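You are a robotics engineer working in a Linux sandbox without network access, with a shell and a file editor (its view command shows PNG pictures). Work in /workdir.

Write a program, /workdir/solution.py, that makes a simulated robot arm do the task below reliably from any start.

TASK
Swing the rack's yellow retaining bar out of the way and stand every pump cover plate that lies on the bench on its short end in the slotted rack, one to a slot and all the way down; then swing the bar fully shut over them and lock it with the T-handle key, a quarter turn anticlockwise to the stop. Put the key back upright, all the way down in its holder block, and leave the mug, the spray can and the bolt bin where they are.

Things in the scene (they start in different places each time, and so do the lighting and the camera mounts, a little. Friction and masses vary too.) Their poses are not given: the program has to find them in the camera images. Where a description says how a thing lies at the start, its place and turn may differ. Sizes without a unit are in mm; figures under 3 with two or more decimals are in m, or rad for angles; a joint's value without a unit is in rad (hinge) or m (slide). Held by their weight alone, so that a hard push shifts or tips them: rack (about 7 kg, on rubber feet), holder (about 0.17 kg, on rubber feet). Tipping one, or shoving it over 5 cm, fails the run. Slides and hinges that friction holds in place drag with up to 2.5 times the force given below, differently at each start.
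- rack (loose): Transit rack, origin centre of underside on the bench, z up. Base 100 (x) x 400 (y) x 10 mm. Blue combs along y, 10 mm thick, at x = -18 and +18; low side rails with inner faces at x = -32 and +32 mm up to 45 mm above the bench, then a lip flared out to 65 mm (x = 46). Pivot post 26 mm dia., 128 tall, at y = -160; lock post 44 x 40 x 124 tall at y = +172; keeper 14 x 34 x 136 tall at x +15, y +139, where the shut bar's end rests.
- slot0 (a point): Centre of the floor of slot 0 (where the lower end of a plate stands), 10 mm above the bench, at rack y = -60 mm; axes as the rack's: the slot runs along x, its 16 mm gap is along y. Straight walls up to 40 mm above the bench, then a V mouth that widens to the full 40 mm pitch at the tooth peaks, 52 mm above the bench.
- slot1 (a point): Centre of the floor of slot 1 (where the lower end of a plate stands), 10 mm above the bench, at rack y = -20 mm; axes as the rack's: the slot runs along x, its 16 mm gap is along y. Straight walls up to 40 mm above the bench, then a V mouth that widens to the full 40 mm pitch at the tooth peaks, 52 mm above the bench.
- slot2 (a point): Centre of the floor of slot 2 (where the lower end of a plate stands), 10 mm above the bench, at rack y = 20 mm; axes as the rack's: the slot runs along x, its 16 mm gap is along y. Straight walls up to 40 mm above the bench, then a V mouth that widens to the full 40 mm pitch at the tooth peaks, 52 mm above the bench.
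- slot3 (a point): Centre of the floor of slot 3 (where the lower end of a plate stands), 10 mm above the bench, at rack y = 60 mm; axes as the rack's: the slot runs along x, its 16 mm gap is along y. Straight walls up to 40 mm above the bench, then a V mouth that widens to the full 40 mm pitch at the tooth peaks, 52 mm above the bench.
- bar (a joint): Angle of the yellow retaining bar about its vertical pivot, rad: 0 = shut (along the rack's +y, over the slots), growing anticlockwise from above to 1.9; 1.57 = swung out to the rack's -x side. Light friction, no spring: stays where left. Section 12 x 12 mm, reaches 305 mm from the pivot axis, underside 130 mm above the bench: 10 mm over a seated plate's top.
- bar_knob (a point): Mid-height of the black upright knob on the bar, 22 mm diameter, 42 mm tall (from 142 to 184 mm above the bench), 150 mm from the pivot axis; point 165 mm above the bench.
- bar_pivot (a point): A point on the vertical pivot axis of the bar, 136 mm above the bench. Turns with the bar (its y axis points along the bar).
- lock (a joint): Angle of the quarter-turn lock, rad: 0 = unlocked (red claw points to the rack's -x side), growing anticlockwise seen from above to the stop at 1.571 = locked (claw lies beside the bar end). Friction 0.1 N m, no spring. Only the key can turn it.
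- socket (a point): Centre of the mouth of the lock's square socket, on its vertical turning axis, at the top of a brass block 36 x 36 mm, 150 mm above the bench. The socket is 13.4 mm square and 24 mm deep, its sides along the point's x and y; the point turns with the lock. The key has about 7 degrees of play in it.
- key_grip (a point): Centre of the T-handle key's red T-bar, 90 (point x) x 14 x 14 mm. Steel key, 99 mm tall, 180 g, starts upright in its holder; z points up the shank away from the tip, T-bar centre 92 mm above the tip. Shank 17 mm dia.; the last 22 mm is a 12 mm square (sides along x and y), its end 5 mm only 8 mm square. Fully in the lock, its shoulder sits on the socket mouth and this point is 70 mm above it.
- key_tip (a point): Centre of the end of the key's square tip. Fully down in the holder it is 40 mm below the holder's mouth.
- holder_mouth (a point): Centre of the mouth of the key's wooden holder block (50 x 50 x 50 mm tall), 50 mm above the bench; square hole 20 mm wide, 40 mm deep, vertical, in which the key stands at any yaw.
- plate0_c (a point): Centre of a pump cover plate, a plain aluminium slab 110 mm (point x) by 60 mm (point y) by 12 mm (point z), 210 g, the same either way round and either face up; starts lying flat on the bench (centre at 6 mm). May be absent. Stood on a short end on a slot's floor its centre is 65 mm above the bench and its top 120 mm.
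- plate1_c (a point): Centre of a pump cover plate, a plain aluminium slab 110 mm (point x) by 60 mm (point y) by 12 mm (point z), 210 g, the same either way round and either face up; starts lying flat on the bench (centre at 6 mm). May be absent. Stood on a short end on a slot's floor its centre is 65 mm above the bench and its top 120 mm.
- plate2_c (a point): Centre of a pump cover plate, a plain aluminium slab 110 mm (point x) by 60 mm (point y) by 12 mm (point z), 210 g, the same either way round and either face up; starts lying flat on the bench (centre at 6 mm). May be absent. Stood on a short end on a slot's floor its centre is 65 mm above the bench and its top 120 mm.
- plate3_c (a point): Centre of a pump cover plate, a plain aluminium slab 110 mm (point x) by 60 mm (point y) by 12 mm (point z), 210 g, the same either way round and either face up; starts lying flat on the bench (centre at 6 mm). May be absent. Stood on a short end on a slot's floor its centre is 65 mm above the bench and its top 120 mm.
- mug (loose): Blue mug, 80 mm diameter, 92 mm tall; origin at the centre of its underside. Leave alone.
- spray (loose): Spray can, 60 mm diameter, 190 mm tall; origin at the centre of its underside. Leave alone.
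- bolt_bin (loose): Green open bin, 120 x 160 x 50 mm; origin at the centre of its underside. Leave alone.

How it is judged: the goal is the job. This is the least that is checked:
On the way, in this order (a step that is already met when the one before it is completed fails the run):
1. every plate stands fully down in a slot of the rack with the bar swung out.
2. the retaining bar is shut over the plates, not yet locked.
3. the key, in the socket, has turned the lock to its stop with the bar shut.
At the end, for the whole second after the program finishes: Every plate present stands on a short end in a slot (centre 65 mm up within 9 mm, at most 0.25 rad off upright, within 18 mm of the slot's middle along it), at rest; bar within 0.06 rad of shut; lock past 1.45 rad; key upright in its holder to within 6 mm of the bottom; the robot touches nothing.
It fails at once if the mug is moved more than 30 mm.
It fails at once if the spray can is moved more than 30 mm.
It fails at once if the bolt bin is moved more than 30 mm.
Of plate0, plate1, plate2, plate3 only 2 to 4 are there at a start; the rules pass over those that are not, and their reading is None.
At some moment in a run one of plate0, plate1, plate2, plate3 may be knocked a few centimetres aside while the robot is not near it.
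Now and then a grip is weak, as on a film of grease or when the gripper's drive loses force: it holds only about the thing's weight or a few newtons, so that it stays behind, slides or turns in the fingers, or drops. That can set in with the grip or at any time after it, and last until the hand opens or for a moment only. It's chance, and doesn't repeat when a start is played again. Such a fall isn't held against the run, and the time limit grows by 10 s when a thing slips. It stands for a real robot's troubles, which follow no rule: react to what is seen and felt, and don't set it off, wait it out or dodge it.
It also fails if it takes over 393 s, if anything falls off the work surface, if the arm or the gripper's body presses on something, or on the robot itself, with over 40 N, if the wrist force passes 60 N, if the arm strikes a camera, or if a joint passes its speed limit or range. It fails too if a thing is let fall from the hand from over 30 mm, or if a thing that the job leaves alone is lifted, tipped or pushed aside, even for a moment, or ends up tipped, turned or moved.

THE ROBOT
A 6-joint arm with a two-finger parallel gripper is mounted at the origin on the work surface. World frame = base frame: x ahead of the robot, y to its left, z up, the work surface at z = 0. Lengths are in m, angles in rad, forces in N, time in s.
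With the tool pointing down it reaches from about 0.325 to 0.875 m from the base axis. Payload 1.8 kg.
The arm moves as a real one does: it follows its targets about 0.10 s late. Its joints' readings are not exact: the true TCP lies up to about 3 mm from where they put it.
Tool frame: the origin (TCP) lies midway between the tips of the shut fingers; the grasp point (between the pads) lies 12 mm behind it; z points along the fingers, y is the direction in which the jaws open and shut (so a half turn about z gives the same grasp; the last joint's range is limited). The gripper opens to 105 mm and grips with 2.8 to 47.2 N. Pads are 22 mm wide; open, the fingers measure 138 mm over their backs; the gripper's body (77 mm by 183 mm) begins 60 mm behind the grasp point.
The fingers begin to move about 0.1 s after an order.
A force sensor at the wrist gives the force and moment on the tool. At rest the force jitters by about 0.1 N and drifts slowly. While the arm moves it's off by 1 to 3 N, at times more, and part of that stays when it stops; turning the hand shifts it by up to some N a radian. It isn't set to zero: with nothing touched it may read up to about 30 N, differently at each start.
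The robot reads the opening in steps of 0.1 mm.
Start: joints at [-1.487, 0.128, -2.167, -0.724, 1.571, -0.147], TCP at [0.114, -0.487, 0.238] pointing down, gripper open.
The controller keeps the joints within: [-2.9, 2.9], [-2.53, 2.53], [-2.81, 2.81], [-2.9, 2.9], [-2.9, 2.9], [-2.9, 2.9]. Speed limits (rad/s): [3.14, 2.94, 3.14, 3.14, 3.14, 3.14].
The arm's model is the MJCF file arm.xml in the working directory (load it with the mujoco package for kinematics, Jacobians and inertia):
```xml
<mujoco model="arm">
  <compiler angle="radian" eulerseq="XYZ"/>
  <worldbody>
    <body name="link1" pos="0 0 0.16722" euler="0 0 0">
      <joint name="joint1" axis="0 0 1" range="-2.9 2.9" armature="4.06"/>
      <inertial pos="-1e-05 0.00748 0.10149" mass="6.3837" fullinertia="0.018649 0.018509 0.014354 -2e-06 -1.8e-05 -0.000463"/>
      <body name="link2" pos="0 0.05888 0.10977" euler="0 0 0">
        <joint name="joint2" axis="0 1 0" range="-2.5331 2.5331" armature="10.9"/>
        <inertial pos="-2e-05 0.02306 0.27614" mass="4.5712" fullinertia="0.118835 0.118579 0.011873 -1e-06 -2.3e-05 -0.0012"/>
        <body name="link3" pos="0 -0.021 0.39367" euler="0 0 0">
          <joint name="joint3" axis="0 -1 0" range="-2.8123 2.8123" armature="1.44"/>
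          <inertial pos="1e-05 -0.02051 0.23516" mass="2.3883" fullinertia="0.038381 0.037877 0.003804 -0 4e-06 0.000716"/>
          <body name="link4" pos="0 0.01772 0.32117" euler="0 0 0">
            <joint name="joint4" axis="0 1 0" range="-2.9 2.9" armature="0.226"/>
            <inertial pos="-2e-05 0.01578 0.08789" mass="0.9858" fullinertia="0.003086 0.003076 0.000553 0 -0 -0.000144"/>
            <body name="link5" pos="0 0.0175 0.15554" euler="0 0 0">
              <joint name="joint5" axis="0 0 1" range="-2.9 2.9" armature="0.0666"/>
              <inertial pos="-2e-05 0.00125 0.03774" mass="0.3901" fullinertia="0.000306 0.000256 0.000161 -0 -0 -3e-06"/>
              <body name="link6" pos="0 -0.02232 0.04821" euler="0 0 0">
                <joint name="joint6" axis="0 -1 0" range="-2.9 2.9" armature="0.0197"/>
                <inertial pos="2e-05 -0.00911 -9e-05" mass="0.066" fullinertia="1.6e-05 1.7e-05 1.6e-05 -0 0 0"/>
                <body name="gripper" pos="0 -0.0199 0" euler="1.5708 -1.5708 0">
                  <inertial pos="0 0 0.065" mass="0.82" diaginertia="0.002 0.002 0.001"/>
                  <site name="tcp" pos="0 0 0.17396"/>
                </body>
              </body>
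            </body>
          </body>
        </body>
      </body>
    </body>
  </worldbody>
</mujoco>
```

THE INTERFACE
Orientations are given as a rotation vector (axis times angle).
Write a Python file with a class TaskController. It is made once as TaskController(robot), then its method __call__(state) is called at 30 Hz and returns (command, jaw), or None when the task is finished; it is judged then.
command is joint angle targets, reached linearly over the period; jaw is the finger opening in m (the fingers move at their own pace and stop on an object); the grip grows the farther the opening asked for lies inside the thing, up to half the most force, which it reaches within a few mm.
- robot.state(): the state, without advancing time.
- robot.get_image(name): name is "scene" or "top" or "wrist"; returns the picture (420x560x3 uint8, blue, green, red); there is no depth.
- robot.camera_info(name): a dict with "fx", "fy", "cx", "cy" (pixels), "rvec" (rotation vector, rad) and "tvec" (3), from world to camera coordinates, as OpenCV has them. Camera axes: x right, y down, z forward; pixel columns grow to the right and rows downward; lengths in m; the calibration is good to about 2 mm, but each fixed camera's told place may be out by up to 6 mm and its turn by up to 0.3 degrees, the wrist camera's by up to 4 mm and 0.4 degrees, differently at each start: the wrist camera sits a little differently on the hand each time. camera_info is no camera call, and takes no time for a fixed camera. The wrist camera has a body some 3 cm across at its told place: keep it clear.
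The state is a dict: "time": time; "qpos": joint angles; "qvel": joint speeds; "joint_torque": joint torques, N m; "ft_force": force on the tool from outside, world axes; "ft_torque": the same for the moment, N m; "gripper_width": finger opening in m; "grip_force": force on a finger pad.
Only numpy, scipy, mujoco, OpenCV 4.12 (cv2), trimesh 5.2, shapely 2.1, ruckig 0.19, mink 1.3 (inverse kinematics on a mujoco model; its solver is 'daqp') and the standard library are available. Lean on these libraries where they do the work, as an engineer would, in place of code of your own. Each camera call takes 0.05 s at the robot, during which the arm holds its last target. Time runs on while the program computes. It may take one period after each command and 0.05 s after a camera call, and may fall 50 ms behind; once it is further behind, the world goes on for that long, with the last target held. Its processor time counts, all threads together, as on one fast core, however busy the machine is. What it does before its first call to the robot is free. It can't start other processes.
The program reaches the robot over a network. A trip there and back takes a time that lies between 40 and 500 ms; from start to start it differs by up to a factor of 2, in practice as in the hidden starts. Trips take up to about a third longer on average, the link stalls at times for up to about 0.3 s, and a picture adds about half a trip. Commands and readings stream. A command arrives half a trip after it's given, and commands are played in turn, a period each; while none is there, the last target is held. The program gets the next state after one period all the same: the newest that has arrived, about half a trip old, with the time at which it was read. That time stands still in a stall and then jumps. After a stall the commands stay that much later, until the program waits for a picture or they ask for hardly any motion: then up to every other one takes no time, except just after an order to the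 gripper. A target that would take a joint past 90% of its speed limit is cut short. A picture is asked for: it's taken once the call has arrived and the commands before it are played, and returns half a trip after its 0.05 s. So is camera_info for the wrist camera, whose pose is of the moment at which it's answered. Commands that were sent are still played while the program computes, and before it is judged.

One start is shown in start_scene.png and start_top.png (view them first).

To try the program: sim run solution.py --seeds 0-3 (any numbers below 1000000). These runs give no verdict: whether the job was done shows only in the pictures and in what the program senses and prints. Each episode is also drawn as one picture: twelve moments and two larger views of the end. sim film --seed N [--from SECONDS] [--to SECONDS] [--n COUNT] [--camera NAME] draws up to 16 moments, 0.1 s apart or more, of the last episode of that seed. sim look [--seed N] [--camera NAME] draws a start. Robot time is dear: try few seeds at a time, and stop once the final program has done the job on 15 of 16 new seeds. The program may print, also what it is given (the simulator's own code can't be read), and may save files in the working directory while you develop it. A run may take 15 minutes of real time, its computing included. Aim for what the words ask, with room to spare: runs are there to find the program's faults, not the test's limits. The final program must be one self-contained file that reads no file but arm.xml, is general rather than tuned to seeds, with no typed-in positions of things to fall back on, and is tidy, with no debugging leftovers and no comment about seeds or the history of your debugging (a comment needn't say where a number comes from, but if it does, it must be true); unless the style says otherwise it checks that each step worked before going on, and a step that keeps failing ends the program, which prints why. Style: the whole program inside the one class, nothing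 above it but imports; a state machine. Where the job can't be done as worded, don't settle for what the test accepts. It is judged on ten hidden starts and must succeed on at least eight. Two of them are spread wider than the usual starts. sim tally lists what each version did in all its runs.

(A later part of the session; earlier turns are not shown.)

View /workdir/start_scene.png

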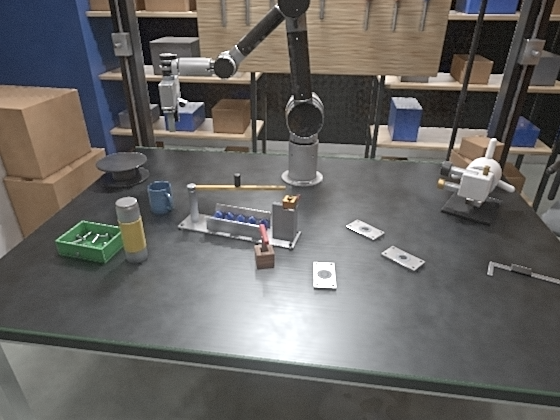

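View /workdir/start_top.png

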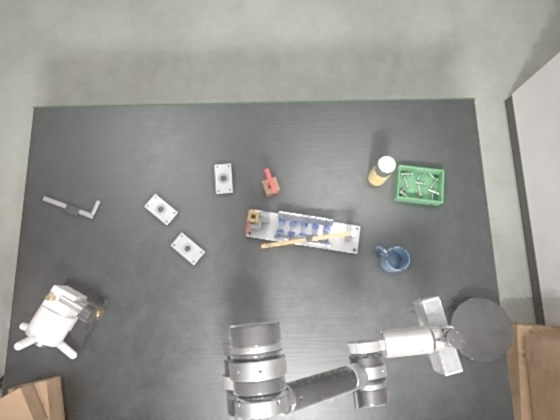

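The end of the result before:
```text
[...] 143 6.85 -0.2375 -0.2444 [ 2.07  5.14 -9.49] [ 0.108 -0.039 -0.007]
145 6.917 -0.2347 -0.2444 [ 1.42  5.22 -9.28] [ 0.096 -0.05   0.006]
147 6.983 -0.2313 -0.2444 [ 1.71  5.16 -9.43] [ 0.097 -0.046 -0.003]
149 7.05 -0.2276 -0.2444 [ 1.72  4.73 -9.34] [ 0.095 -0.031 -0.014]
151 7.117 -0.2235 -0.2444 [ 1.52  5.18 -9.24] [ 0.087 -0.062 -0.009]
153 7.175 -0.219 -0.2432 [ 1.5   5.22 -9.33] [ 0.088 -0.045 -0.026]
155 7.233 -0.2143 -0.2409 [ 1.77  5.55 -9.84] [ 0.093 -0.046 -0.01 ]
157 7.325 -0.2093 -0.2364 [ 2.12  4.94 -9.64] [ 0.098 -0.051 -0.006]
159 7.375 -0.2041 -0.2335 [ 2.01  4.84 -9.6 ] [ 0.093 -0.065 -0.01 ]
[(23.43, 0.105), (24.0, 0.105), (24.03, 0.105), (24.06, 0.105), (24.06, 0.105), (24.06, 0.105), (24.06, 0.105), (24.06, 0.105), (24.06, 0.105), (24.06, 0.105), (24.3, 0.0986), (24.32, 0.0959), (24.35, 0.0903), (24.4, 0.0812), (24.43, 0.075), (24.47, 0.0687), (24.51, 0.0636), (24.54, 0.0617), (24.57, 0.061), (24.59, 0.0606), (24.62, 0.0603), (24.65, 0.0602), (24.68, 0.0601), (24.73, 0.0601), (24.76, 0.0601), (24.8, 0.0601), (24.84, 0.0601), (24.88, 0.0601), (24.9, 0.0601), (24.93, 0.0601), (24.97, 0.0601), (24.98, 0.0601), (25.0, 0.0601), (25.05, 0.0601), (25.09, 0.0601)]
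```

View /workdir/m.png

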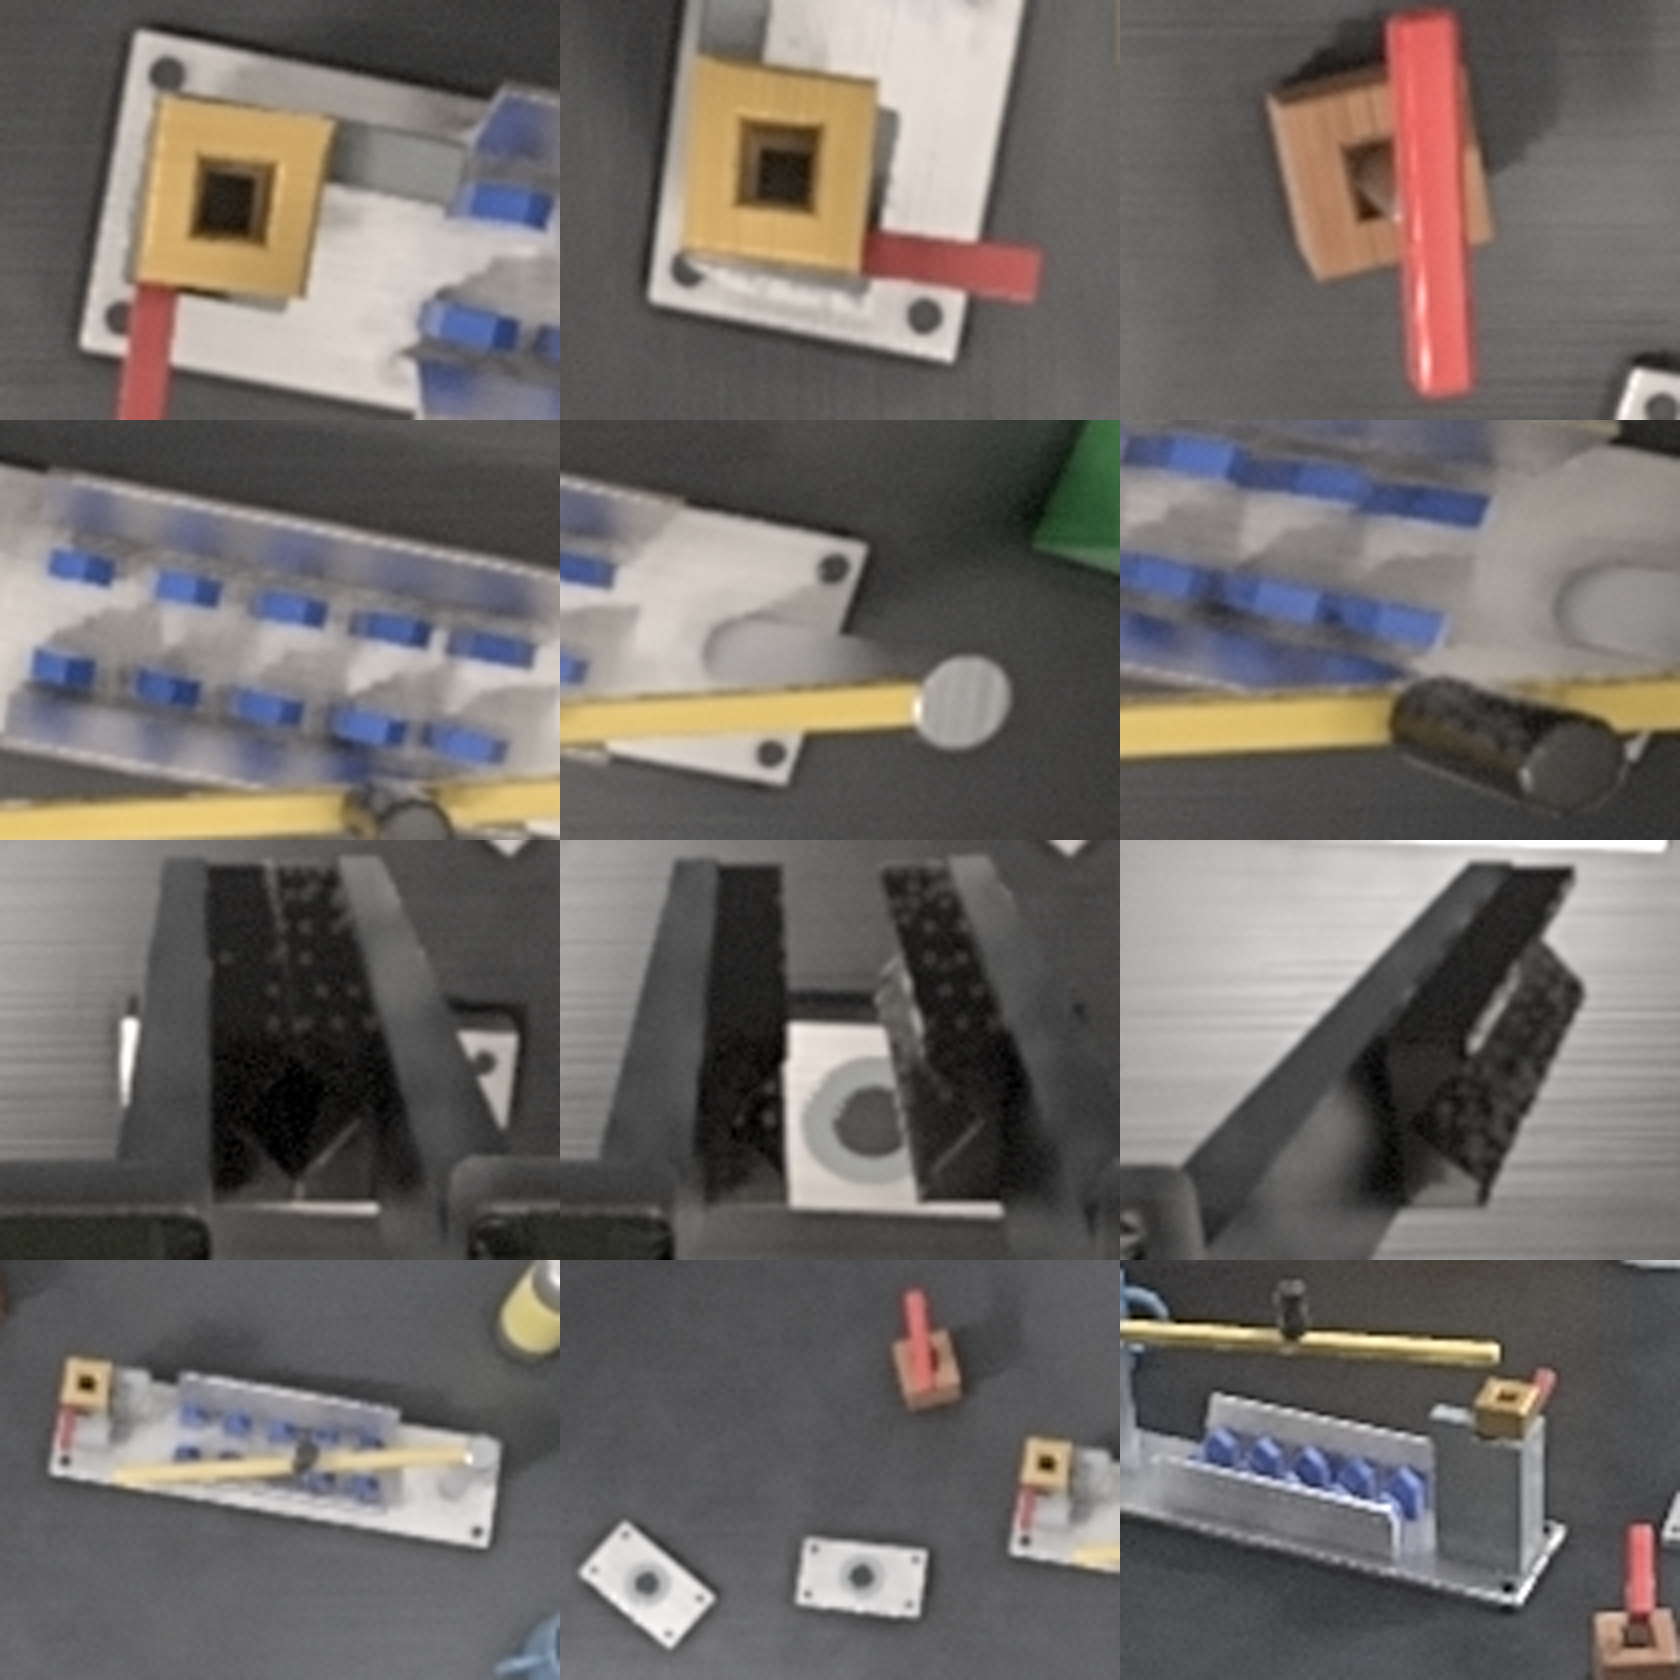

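```bash
cd /workdir; for s in $(seq 12 47); do sim look --seed $s --camera top >/dev/null; done; ls pics | wc -l; python -c "
import cv2,numpy as np
I=[cv2.imread(f'pics/look_{i}.png')[110:330,30:500] for i in range(15,51)]
cv2.imwrite('m.png',np.vstack([np.hstack(I[k*4:k*4+4]) for k in range(9)]))
import pickle
from scipy.spatial.transform import Rotation as Rot
S,L=pickle.load(open('data/p1.pkl','rb'))
s=S[3];ci=s['ci'];R=Rot.from_rotvec(ci['rvec']).as_matrix();K=np.array([[ci['fx'],0,ci['cx']],[0,ci['fy'],ci['cy']],[0,0,1]])
def bp(u,v,z):
    o=-R.T@ci['tvec'];d=R.T@np.linalg.solve(K,[u,v,1]);return o+d*(z-o[2])/d[2]
for p in [(209,126,.15),(490,180,.146),(215,91,.01),(467,137,.01),(447,200,.01)]: print(bp(*p))
"
```

View /workdir/m.png

```text
51
[ 0.57719101 -0.06429937  0.15      ]
[ 0.51700218 -0.38573296  0.146     ]
[ 0.63004715 -0.0434296   0.01      ]
[ 0.56280297 -0.43439693  0.01      ]
[ 0.46149074 -0.41823647  0.01      ]
```

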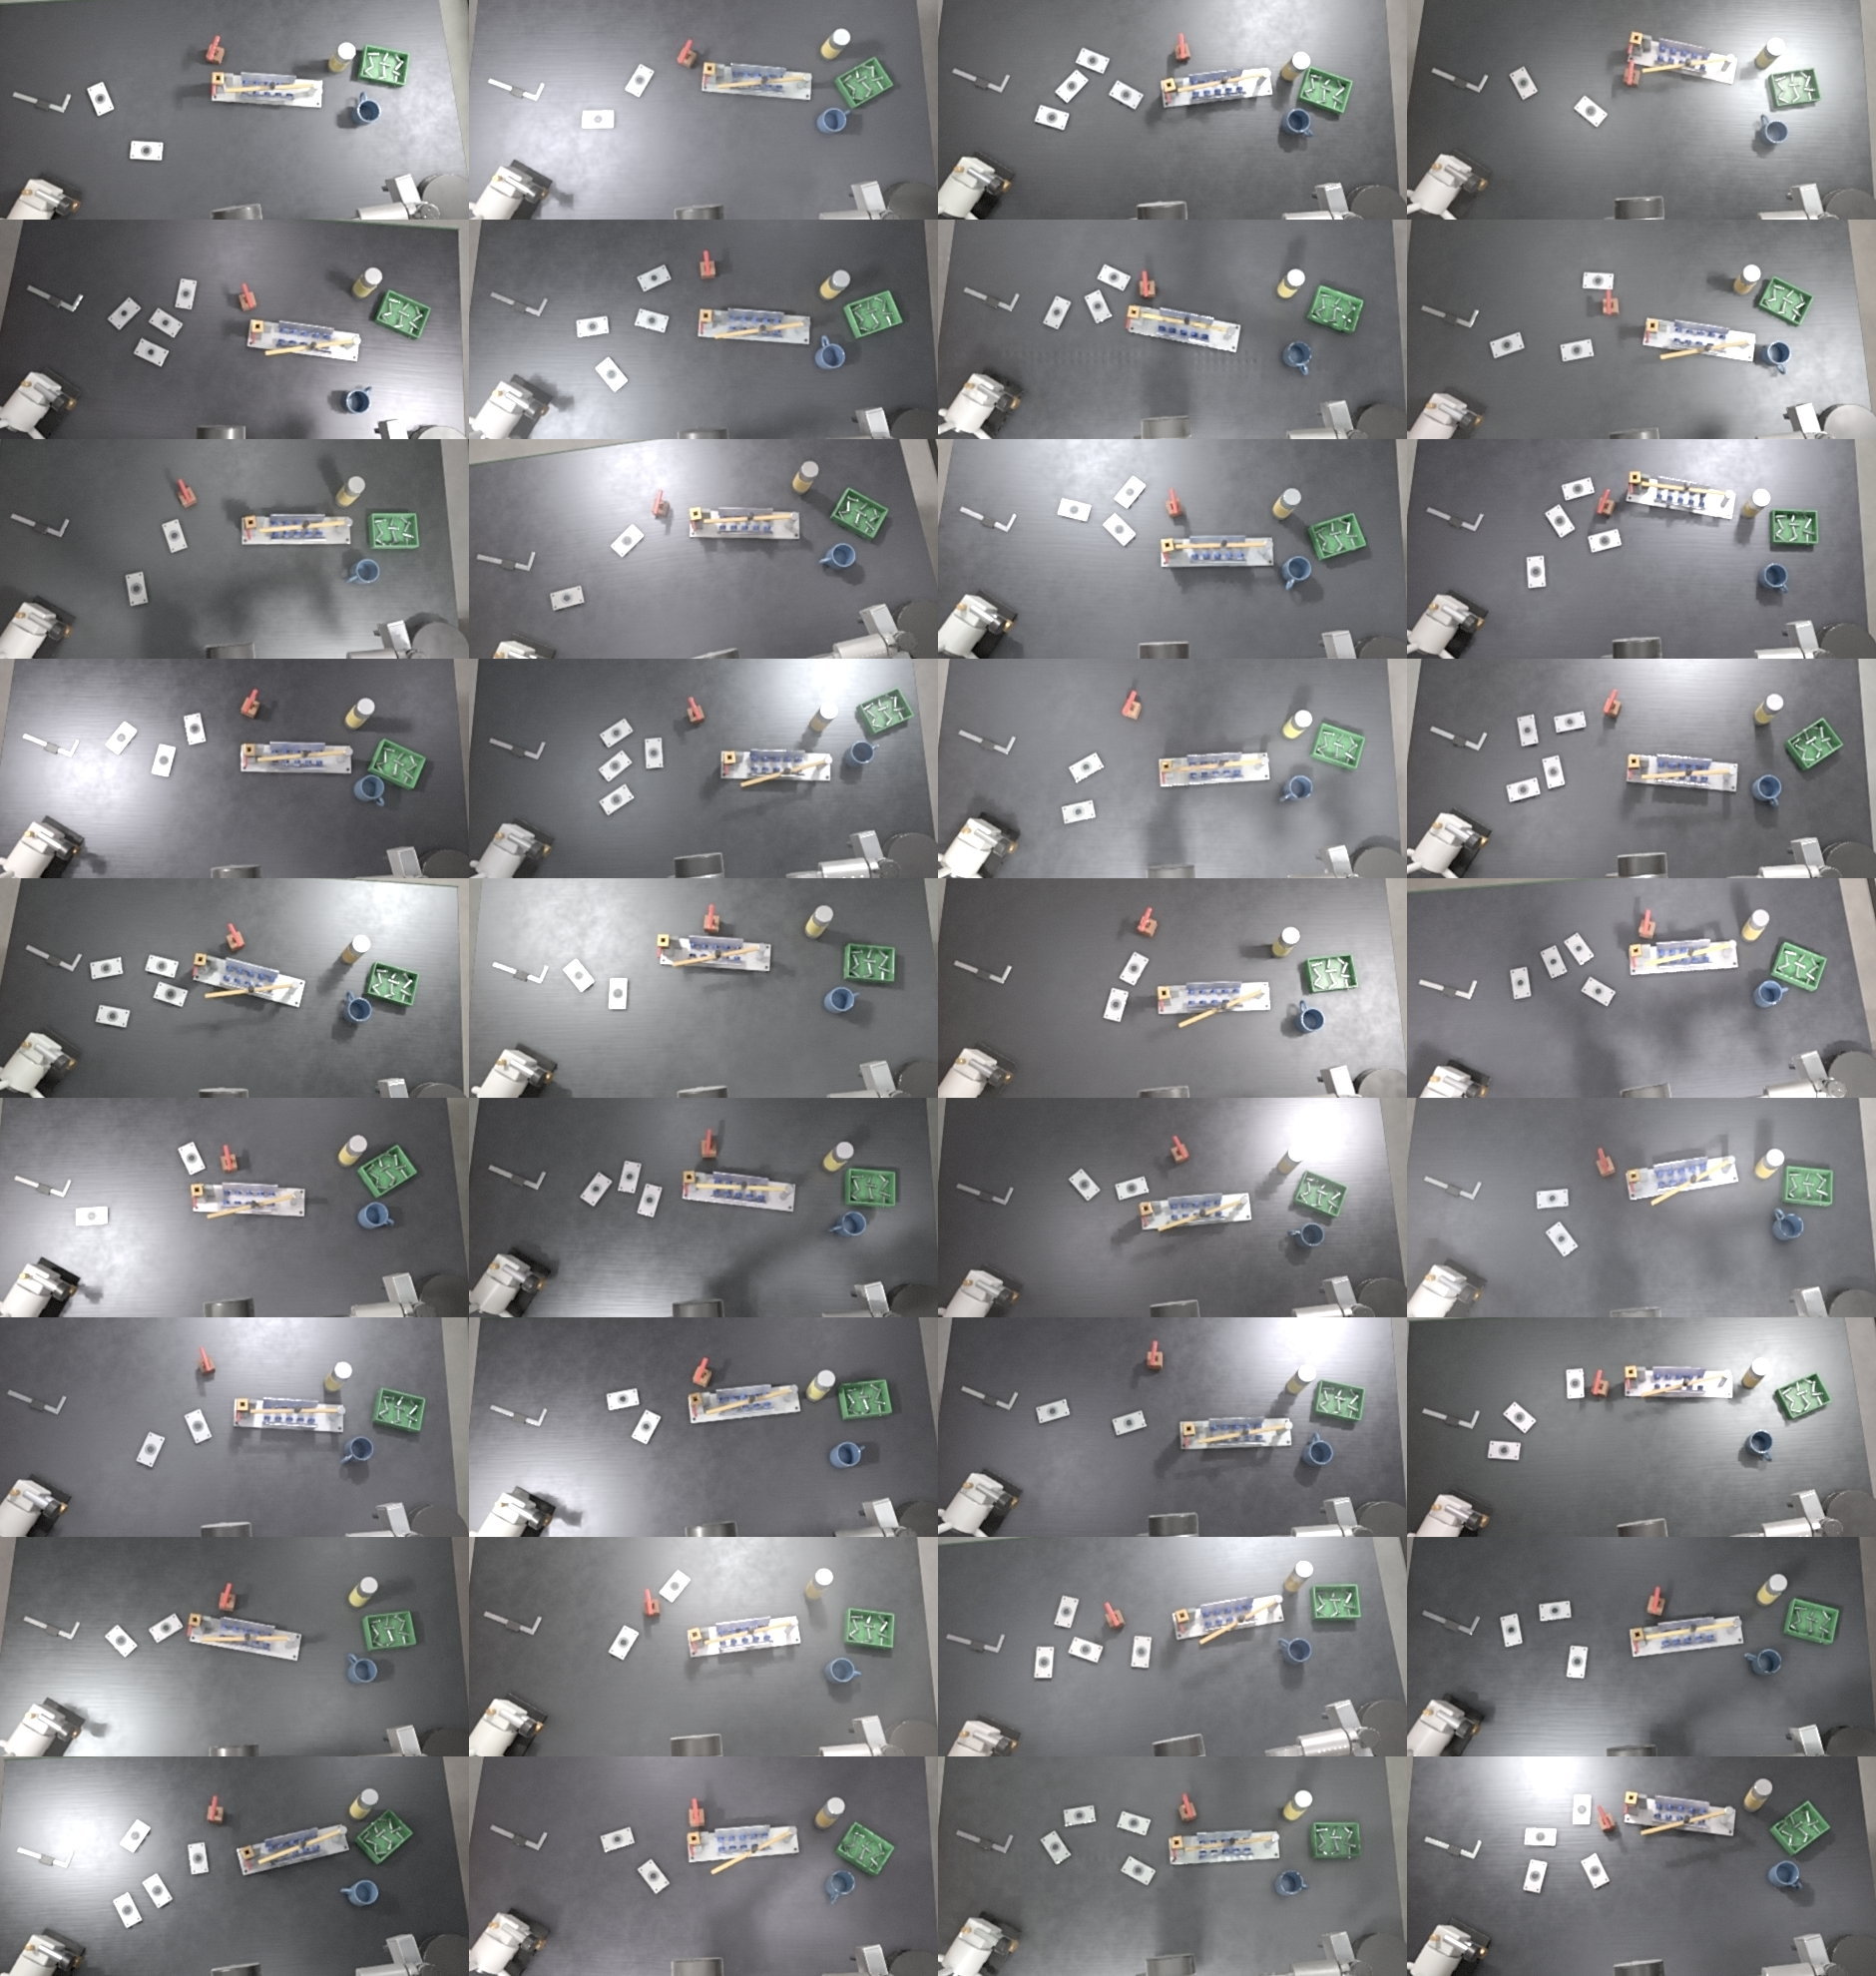

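```bash
cd /workdir; cat > dev/base.py <<'E'
import cv2
import mink
import mujoco
import numpy as np
import ruckig
from scipy.optimize import least_squares
from scipy.spatial.transform import Rotation


class TaskController:
    DT = 1 / 30
    # Faces: centre, half sizes, colour channel, depth of like-coloured sides, polarity.
    PLATE_FACE = ((0, 0, .006), (.055, .030), "grey", 0, 1)
    BASE_FACE = ((0, 0, .010), (.050, .200), "grey", 0, 1)
    BRASS_FACE = ((0, 0, 0), (.018, .018), "yellow", .024, 1)
    SOCKET_FACE = ((0, 0, 0), (.0072, .0072), "grey", 0, -1)
    BAR_FACE = ((0, .1625, .006), (.006, .1425), "yellow", .012, 1)
    HANDLE_FACE = ((0, 0, .006), (.0445, .0065), "red", .012, 1)
    HOLDER_FACE = ((0, 0, .050), (.025, .025), "wood", .050, 1)

    def __init__(self, robot):
        cv2.setNumThreads(1)
        self.robot = robot
        self.model = mujoco.MjModel.from_xml_path("arm.xml")
        self.data = mujoco.MjData(self.model)
        self.config = mink.Configuration(self.model)
        self.task = mink.FrameTask("tcp", "site", 1.0, 0.3, lm_damping=0.05)
        self.limits = [mink.ConfigurationLimit(self.model)]
        self.joint_offset = np.zeros(6)
        self.hand_eye = None

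    @staticmethod
    def pose(x=0., y=0., z=0., yaw=0., pitch=0., roll=0.):
        """Homogeneous transform; array arguments give a stack of them."""
        x, y, z, yaw, pitch, roll = np.broadcast_arrays(x, y, z, yaw, pitch, roll)
        T = np.zeros(x.shape + (4, 4))
        angles = np.stack([yaw, pitch, roll], -1).reshape(-1, 3)
        T[..., :3, :3] = Rotation.from_euler("ZYX", angles).as_matrix().reshape(x.shape + (3, 3))
        T[..., :, 3] = np.stack([x, y, z, np.ones(x.shape)], -1)
        return T

    @staticmethod
    def apply(T, points):
        return np.asarray(points) @ np.swapaxes(T[..., :3, :3], -1, -2) + (T[..., None, :3, 3] if T.ndim > 2 else T[:3, 3])

    @staticmethod
    def heading(T):
        return np.arctan2(T[1, 0], T[0, 0])

    @staticmethod
    def wrap(angle, period=2 * np.pi):
        return (angle + period / 2) % period - period / 2

    def fk(self, q):
        self.data.qpos[:] = q + self.joint_offset
        mujoco.mj_kinematics(self.model, self.data)
        T = np.eye(4)
        T[:3, :3] = self.data.site_xmat[0].reshape(3, 3)
        T[:3, 3] = self.data.site_xpos[0]
        return T

    def make_shot(self, image, info, state=None):
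        b, g, r = cv2.split(image.astype(np.float32))
        view = np.eye(4)
        view[:3, :3] = Rotation.from_rotvec(info["rvec"]).as_matrix()
        view[:3, 3] = info["tvec"]
        shot = {"K": np.array([[info["fx"], 0, info["cx"]], [0, info["fy"], info["cy"]], [0, 0, 1]]),
                "view": view, "q": None, "free": np.zeros(b.shape, np.float32),
                "grey": (b + g + r) / 3, "red": np.minimum(r - g, r - 2 * g + b),
                "yellow": np.minimum(r, g) - b, "blue": np.minimum(b - g, b - 2 * g + r), "wood": r - b}
        shot["free"][3:-3, 3:-3] = 1
        if state is not None:
            shot["q"] = np.array(state["qpos"])
            if self.hand_eye is None:
                self.hand_eye = np.linalg.inv(view @ self.fk(shot["q"]))
            w = state["gripper_width"] / 2
            boxes = [((-.014, .014), (s * (w - .002), s * (w + .018)), (-.07, .003)) for s in (-1, 1)]
            boxes.append(((-.04, .038), (-.1, .1), (-.1, -.070)))
            for box in boxes:
                corners = np.stack(np.meshgrid(*box), -1).reshape(-1, 3)
                pixels = self.project(shot, corners, np.linalg.inv(self.hand_eye))
                cv2.fillConvexPoly(shot["free"], cv2.convexHull(pixels.astype(np.int32)), 0)
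        return shot

    def view(self, shot):
        return shot["view"] if shot["q"] is None else np.linalg.inv(self.fk(shot["q"]) @ self.hand_eye)

    def project(self, shot, points, to_camera):
        p = self.apply(to_camera, points) @ shot["K"].T
        return p[..., :2] / np.maximum(p[..., 2:], 1e-3)

    def back_project(self, shot, pixels, z):
        camera = np.linalg.inv(self.view(shot))
        rays = np.c_[pixels, np.ones(len(pixels))] @ np.linalg.inv(shot["K"]).T @ camera[:3, :3].T
        return camera[:3, 3] + rays * (z - camera[2, 3]) / rays[:, 2:]

    @staticmethod
    def sample(image, pixels):
        flat = pixels.reshape(-1, pixels.shape[-2], 2).astype(np.float32)
        return cv2.remap(image, flat, None, cv2.INTER_LINEAR).reshape(pixels.shape[:-1])

    @staticmethod
    def outline(face, eye=None, count=None):
        """Points along the four sides of a face, their outward directions and side numbers."""
        centre, half, _, depth, _ = face
        points, outward, sides = [], [], []
        for side, (axis, sign) in enumerate(((0, 1), (0, -1), (1, 1), (1, -1))):
            span = half[1 - axis]
            n = count or int(np.clip(span / .002, 5, 24))
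            p = np.zeros((n, 3))
            p[:, axis] = sign * half[axis]
            p[:, 1 - axis] = np.linspace(-1, 1, n) * max(span - .004, .55 * span)
            if eye is not None and sign * (eye[axis] - centre[axis]) > half[axis]:
                p[:, 2] = -depth
            points.append(p + centre)
            outward.append(np.tile(sign * np.eye(3)[axis], (n, 1)))
            sides += [side] * n
        return np.vstack(points), np.vstack(outward), np.array(sides)

    def contrast(self, shot, poses, face, gap):
        """How well the visible outline of a face stands out, at each of many poses: -1 to 1."""
        points, outward, _ = self.outline(face, count=10)
        to_camera = self.view(shot) @ poses
        inner, outer = (self.project(shot, points + s * gap * outward, to_camera) for s in (-1, 1))
        free = self.sample(shot["free"], inner) * self.sample(shot["free"], outer)
        step = face[4] * (self.sample(shot[face[2]], inner) - self.sample(shot[face[2]], outer))
        return (np.tanh(step / 30) * free).sum(-1) / np.maximum(free.sum(-1), 20)

    def find_edges(self, shot, T, face, reach):
        """Edge pixels within reach of a face's outline: model points, pixels, normals, share found."""
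        to_camera = self.view(shot) @ T
        points, outward, _ = self.outline(face, np.linalg.inv(to_camera)[:3, 3])
        pixels = self.project(shot, points, to_camera)
        along = self.project(shot, points + .001 * np.cross([0, 0, 1], outward), to_camera) - pixels
        normals = along[:, ::-1] * [1, -1] / (np.linalg.norm(along, axis=1, keepdims=True) + 1e-9)
        normals *= np.sign(((self.project(shot, points + .001 * outward, to_camera) - pixels) * normals).sum(1))[:, None]
        steps = np.arange(-reach - 1.5, reach + 1.6, .5)
        lines = pixels[:, None] + steps[:, None] * normals[:, None]
        profile = self.sample(shot[face[2]], lines)
        slope = face[4] * (profile[:, :-4] + profile[:, 1:-3] - profile[:, 3:-1] - profile[:, 4:]) / 2
        steps = steps[2:-2]
        peak = (slope[:, 1:-1] >= slope[:, :-2]) & (slope[:, 1:-1] > slope[:, 2:])
        merit = peak * slope[:, 1:-1] * np.exp(-.5 * (steps[1:-1] / reach) ** 2)
        rows, best = np.arange(len(points)), merit.argmax(1) + 1
        a, b, c = (slope[rows, best + k] for k in (-1, 0, 1))
        shift = steps[best] + .25 * (a - c) / np.minimum(a - 2 * b + c, -1e-6)
        visible = self.sample(shot["free"], lines).min(1) > .5
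        good = visible & (merit.max(1) > 7)
        return points[good], (pixels + shift[:, None] * normals)[good], normals[good], visible.sum()

    def fit(self, shots, parts, start, spread, reaches=(6, 3, 2)):
        """Fits the parameters of parts(x) -> [(pose, face)] to the edges in the pictures.

        Returns the parameters and, for each part, the share of its visible outline that lies on an edge.
        """
        start, spread = np.array(start, float), np.array(spread, float)

        def errors(u):
            placed = parts(start + u * spread)
            out = [[] for _ in placed]
            for shot, edges in zip(shots, found):
                view = self.view(shot)
                for k, ((T, _), (points, pixels, normals, _)) in enumerate(zip(placed, edges)):
                    out[k].append(((self.project(shot, points, view @ T) - pixels) * normals).sum(1))
            return [np.concatenate(e) for e in out]

        u = np.zeros(len(start))
        for reach in reaches:
            placed = parts(start + u * spread)
            found = [[self.find_edges(shot, T, face, reach) for T, face in placed] for shot in shots]
            u = least_squares(lambda v: np.concatenate(errors(v) + [v]), u, loss="cauchy",
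                              f_scale=reach / 4, max_nfev=8).x
        seen = np.array([[e[3] for e in edges] for edges in found]).sum(0)
        self.last=(found,errors(u))
        hits = np.array([(abs(e) < 1.2).sum() for e in errors(u)])
        return start + u * spread, hits / np.maximum(seen, 12)

    def find_rectangles(self, shot, face, z, centre, radius, cell, least):
        """Searches a level square for a face: (score, x, y, yaw) of each find, best first."""
        n = int(radius / cell)
        half = np.array(face[1]) / cell
        view, finds = self.view(shot), []
        for yaw in np.arange(0, np.pi, np.pi / 30):
            plane = self.pose(*centre, z, yaw) @ self.pose(-n * cell, -n * cell)
            H = shot["K"] @ ((view @ plane)[:3, [0, 1, 3]] * [cell, cell, 1])
            flat, free = (cv2.warpPerspective(shot[k], H, (2 * n, 2 * n), flags=cv2.INTER_LINEAR | cv2.WARP_INVERSE_MAP)
                          for k in (face[2], "free"))
            sides = []
            for axis in (0, 1):
                slope = np.clip(cv2.Sobel(flat, cv2.CV_32F, 1 - axis, axis) / 80, -1, 1) * free
                length = int(1.8 * half[1 - axis]) | 1
                slope = cv2.blur(slope, (length, 1) if axis else (1, length))
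                sides += [s * np.roll(slope, s * round(half[axis]), 1 - axis) for s in (-1, 1)]
            score = (np.minimum.reduce(sides) + sum(sides) / 4) / 2
            for row, col in np.argwhere((score > least) & (score >= cv2.dilate(score, np.ones((7, 7))))):
                finds.append((score[row, col], *self.apply(plane, [col * cell, row * cell, 0])[:2], yaw))
        kept = []
        for find in sorted(finds, reverse=True):
            if all(np.hypot(find[1] - k[1], find[2] - k[2]) > .045 for k in kept):
                kept.append(find)
        return kept

    def rack_parts(self, x, y, yaw):
        rack = self.pose(x, y, 0, yaw)
        socket = rack @ self.pose(0, .172, .150)
        return [(rack, self.BASE_FACE), (socket, self.BRASS_FACE)]

    def find_rack(self, top):
        blue = (cv2.GaussianBlur(top["blue"], (0, 0), 1) > 18).astype(np.uint8)
        count, labels = cv2.connectedComponents(cv2.dilate(blue, np.ones((9, 9))))
        best = (0, None)
        for k in range(1, count):
            points = self.back_project(top, np.argwhere((labels == k) & (blue > 0))[:, ::-1], .04)[:, :2]
            if len(points) < 40:
                continue
            axis = np.linalg.eigh(np.cov(points.T))[1][:, 1]
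            shifts = np.arange(-.028, .029, .004)
            dx, dy, turn = (a.ravel() for a in np.meshgrid(shifts, shifts, np.arange(-.12, .121, .02)))
            for sign in (-1, 1):
                guess = np.c_[points.mean(0) + np.c_[dx, dy], np.arctan2(-sign * axis[0], sign * axis[1]) + turn]
                score = sum(self.contrast(top, T, face, .005) for T, face in self.rack_parts(*guess.T))
                if score.max() > best[0]:
                    best = (score.max(), guess[score.argmax()])
        return best
E
cat > dev/t1.py <<'E'
import sys,pickle,time; sys.path.insert(0,'dev')
from base import *
c=TaskController(None)
S,L=pickle.load(open('data/p1.pkl','rb'))
out=[]
for i in list(range(1,13))+list(range(15,51)):
    im=cv2.imread(f'pics/look_{i}.png'); top=c.make_shot(im,S[0]['ci'])
    t=time.time(); sc,r=c.find_rack(top); t1=time.time()
    P=c.find_rectangles(top,c.PLATE_FACE,.012,(.5,0),.75,.0035,.4); t2=time.time()
    Kk=c.find_rectangles(top,c.HANDLE_FACE,.105,(.5,0),.6,.0035,.4)
    print(i,round(sc,2),r.round(2),[round(float(p[0]),2) for p in P],[round(float(p[0]),2) for p in Kk],round(t1-t,2),round(t2-t1,2))
    parts=c.rack_parts(*r)+[(c.pose(p[1],p[2],.006,p[3]),c.PLATE_FACE) for p in P]+[(c.pose(p[1],p[2],.102,p[3]),c.HANDLE_FACE) for p in Kk]
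    for T,f in parts:
        for u in c.project(top,c.outline(f)[0],top['view']@T): cv2.circle(im,tuple(np.round(u).astype(int)),0,(0,255,0) if f[2]!='red' else (255,255,0))
    out.append(im[110:330,30:500])
cv2.imwrite('m.png',np.vstack([np.hstack(out[k*4:k*4+4]) for k in range(3,12)]))
E
OMP_NUM_THREADS=1 python dev/t1.py
```

```text
1 1.39 [ 0.55 -0.23 -0.2 ] [1.0, 1.0, 1.0, 1.0, 1.0, 0.88, 0.71, 0.69, 0.68, 0.66, 0.64, 0.62, 0.59, 0.58, 0.56, 0.56, 0.55, 0.54, 0.52, 0.51, 0.51, 0.5, 0.5, 0.5, 0.47, 0.47, 0.47, 0.45, 0.45, 0.45, 0.44, 0.4] [1.0, 0.66, 0.64, 0.56] 0.09 0.36
2 0.69 [ 0.6  -0.1  -2.96] [1.0, 1.0, 1.0, 0.97, 0.68, 0.64, 0.63, 0.61, 0.61, 0.61, 0.59, 0.56, 0.55, 0.52, 0.52, 0.51, 0.51, 0.5, 0.48, 0.47, 0.46, 0.41, 0.4, 0.4, 0.4] [1.0, 0.45, 0.44] 0.09 0.36
3 1.27 [ 0.51 -0.25 -0.05] [1.0, 1.0, 1.0, 1.0, 0.9, 0.74, 0.68, 0.65, 0.65, 0.62, 0.61, 0.6, 0.54, 0.54, 0.53, 0.53, 0.51, 0.51, 0.49, 0.48, 0.48, 0.47, 0.46, 0.45, 0.43, 0.43, 0.42, 0.41, 0.41] [1.0, 0.53] 0.09 0.36
4 1.34 [ 0.45 -0.28  0.01] [1.0, 1.0, 1.0, 0.99, 0.81, 0.75, 0.67, 0.67, 0.66, 0.61, 0.57, 0.57, 0.57, 0.55, 0.55, 0.55, 0.55, 0.54, 0.53, 0.52, 0.51, 0.51, 0.51, 0.49, 0.47, 0.46, 0.44, 0.43, 0.42, 0.41, 0.41, 0.4] [0.99, 0.57, 0.56] 0.1 0.29
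5 1.4 [ 0.47 -0.18 -0.27] [1.0, 1.0, 1.0, 0.8, 0.78, 0.63, 0.63, 0.6, 0.56, 0.54, 0.54, 0.51, 0.49, 0.49, 0.47, 0.47, 0.45, 0.45, 0.44, 0.42, 0.41] [1.0, 0.73, 0.6, 0.41] 0.14 0.34
6 1.37 [ 0.48 -0.18  0.01] [1.0, 1.0, 0.98, 0.87, 0.76, 0.74, 0.7, 0.69, 0.61, 0.6, 0.58, 0.57, 0.52, 0.52, 0.52, 0.52, 0.51, 0.5, 0.49, 0.49, 0.49, 0.47, 0.47, 0.45, 0.44, 0.43, 0.42, 0.42, 0.41, 0.41, 0.4] [1.0, 0.71, 0.51] 0.08 0.36
7 1.06 [ 0.49 -0.26  0.06] [1.0, 1.0, 1.0, 0.92, 0.9, 0.69, 0.65, 0.57, 0.56, 0.56, 0.54, 0.53, 0.52, 0.52, 0.5, 0.5, 0.5, 0.48, 0.47, 0.46, 0.46, 0.46, 0.42, 0.42, 0.41] [1.0, 0.83, 0.69, 0.44] 0.09 0.37
8 1.37 [ 0.46 -0.28 -0.19] [1.0, 1.0, 1.0, 0.97, 0.72, 0.71, 0.66, 0.64, 0.64, 0.63, 0.58, 0.54, 0.53, 0.53, 0.52, 0.51, 0.5, 0.5, 0.5, 0.49, 0.47, 0.46, 0.45, 0.44, 0.43, 0.41] [1.0, 0.63, 0.53] 0.09 0.35
Traceback (most recent call last):
  File "/workdir/dev/t1.py", line 11, in <module>
    print(i,round(sc,2),r.round(2),[round(float(p[0]),2) for p in P],[round(float(p[0]),2) for p in Kk],round(t1-t,2),round(t2-t1,2))
                        ^^^^^^^
AttributeError: 'NoneType' object has no attribute 'round'
```

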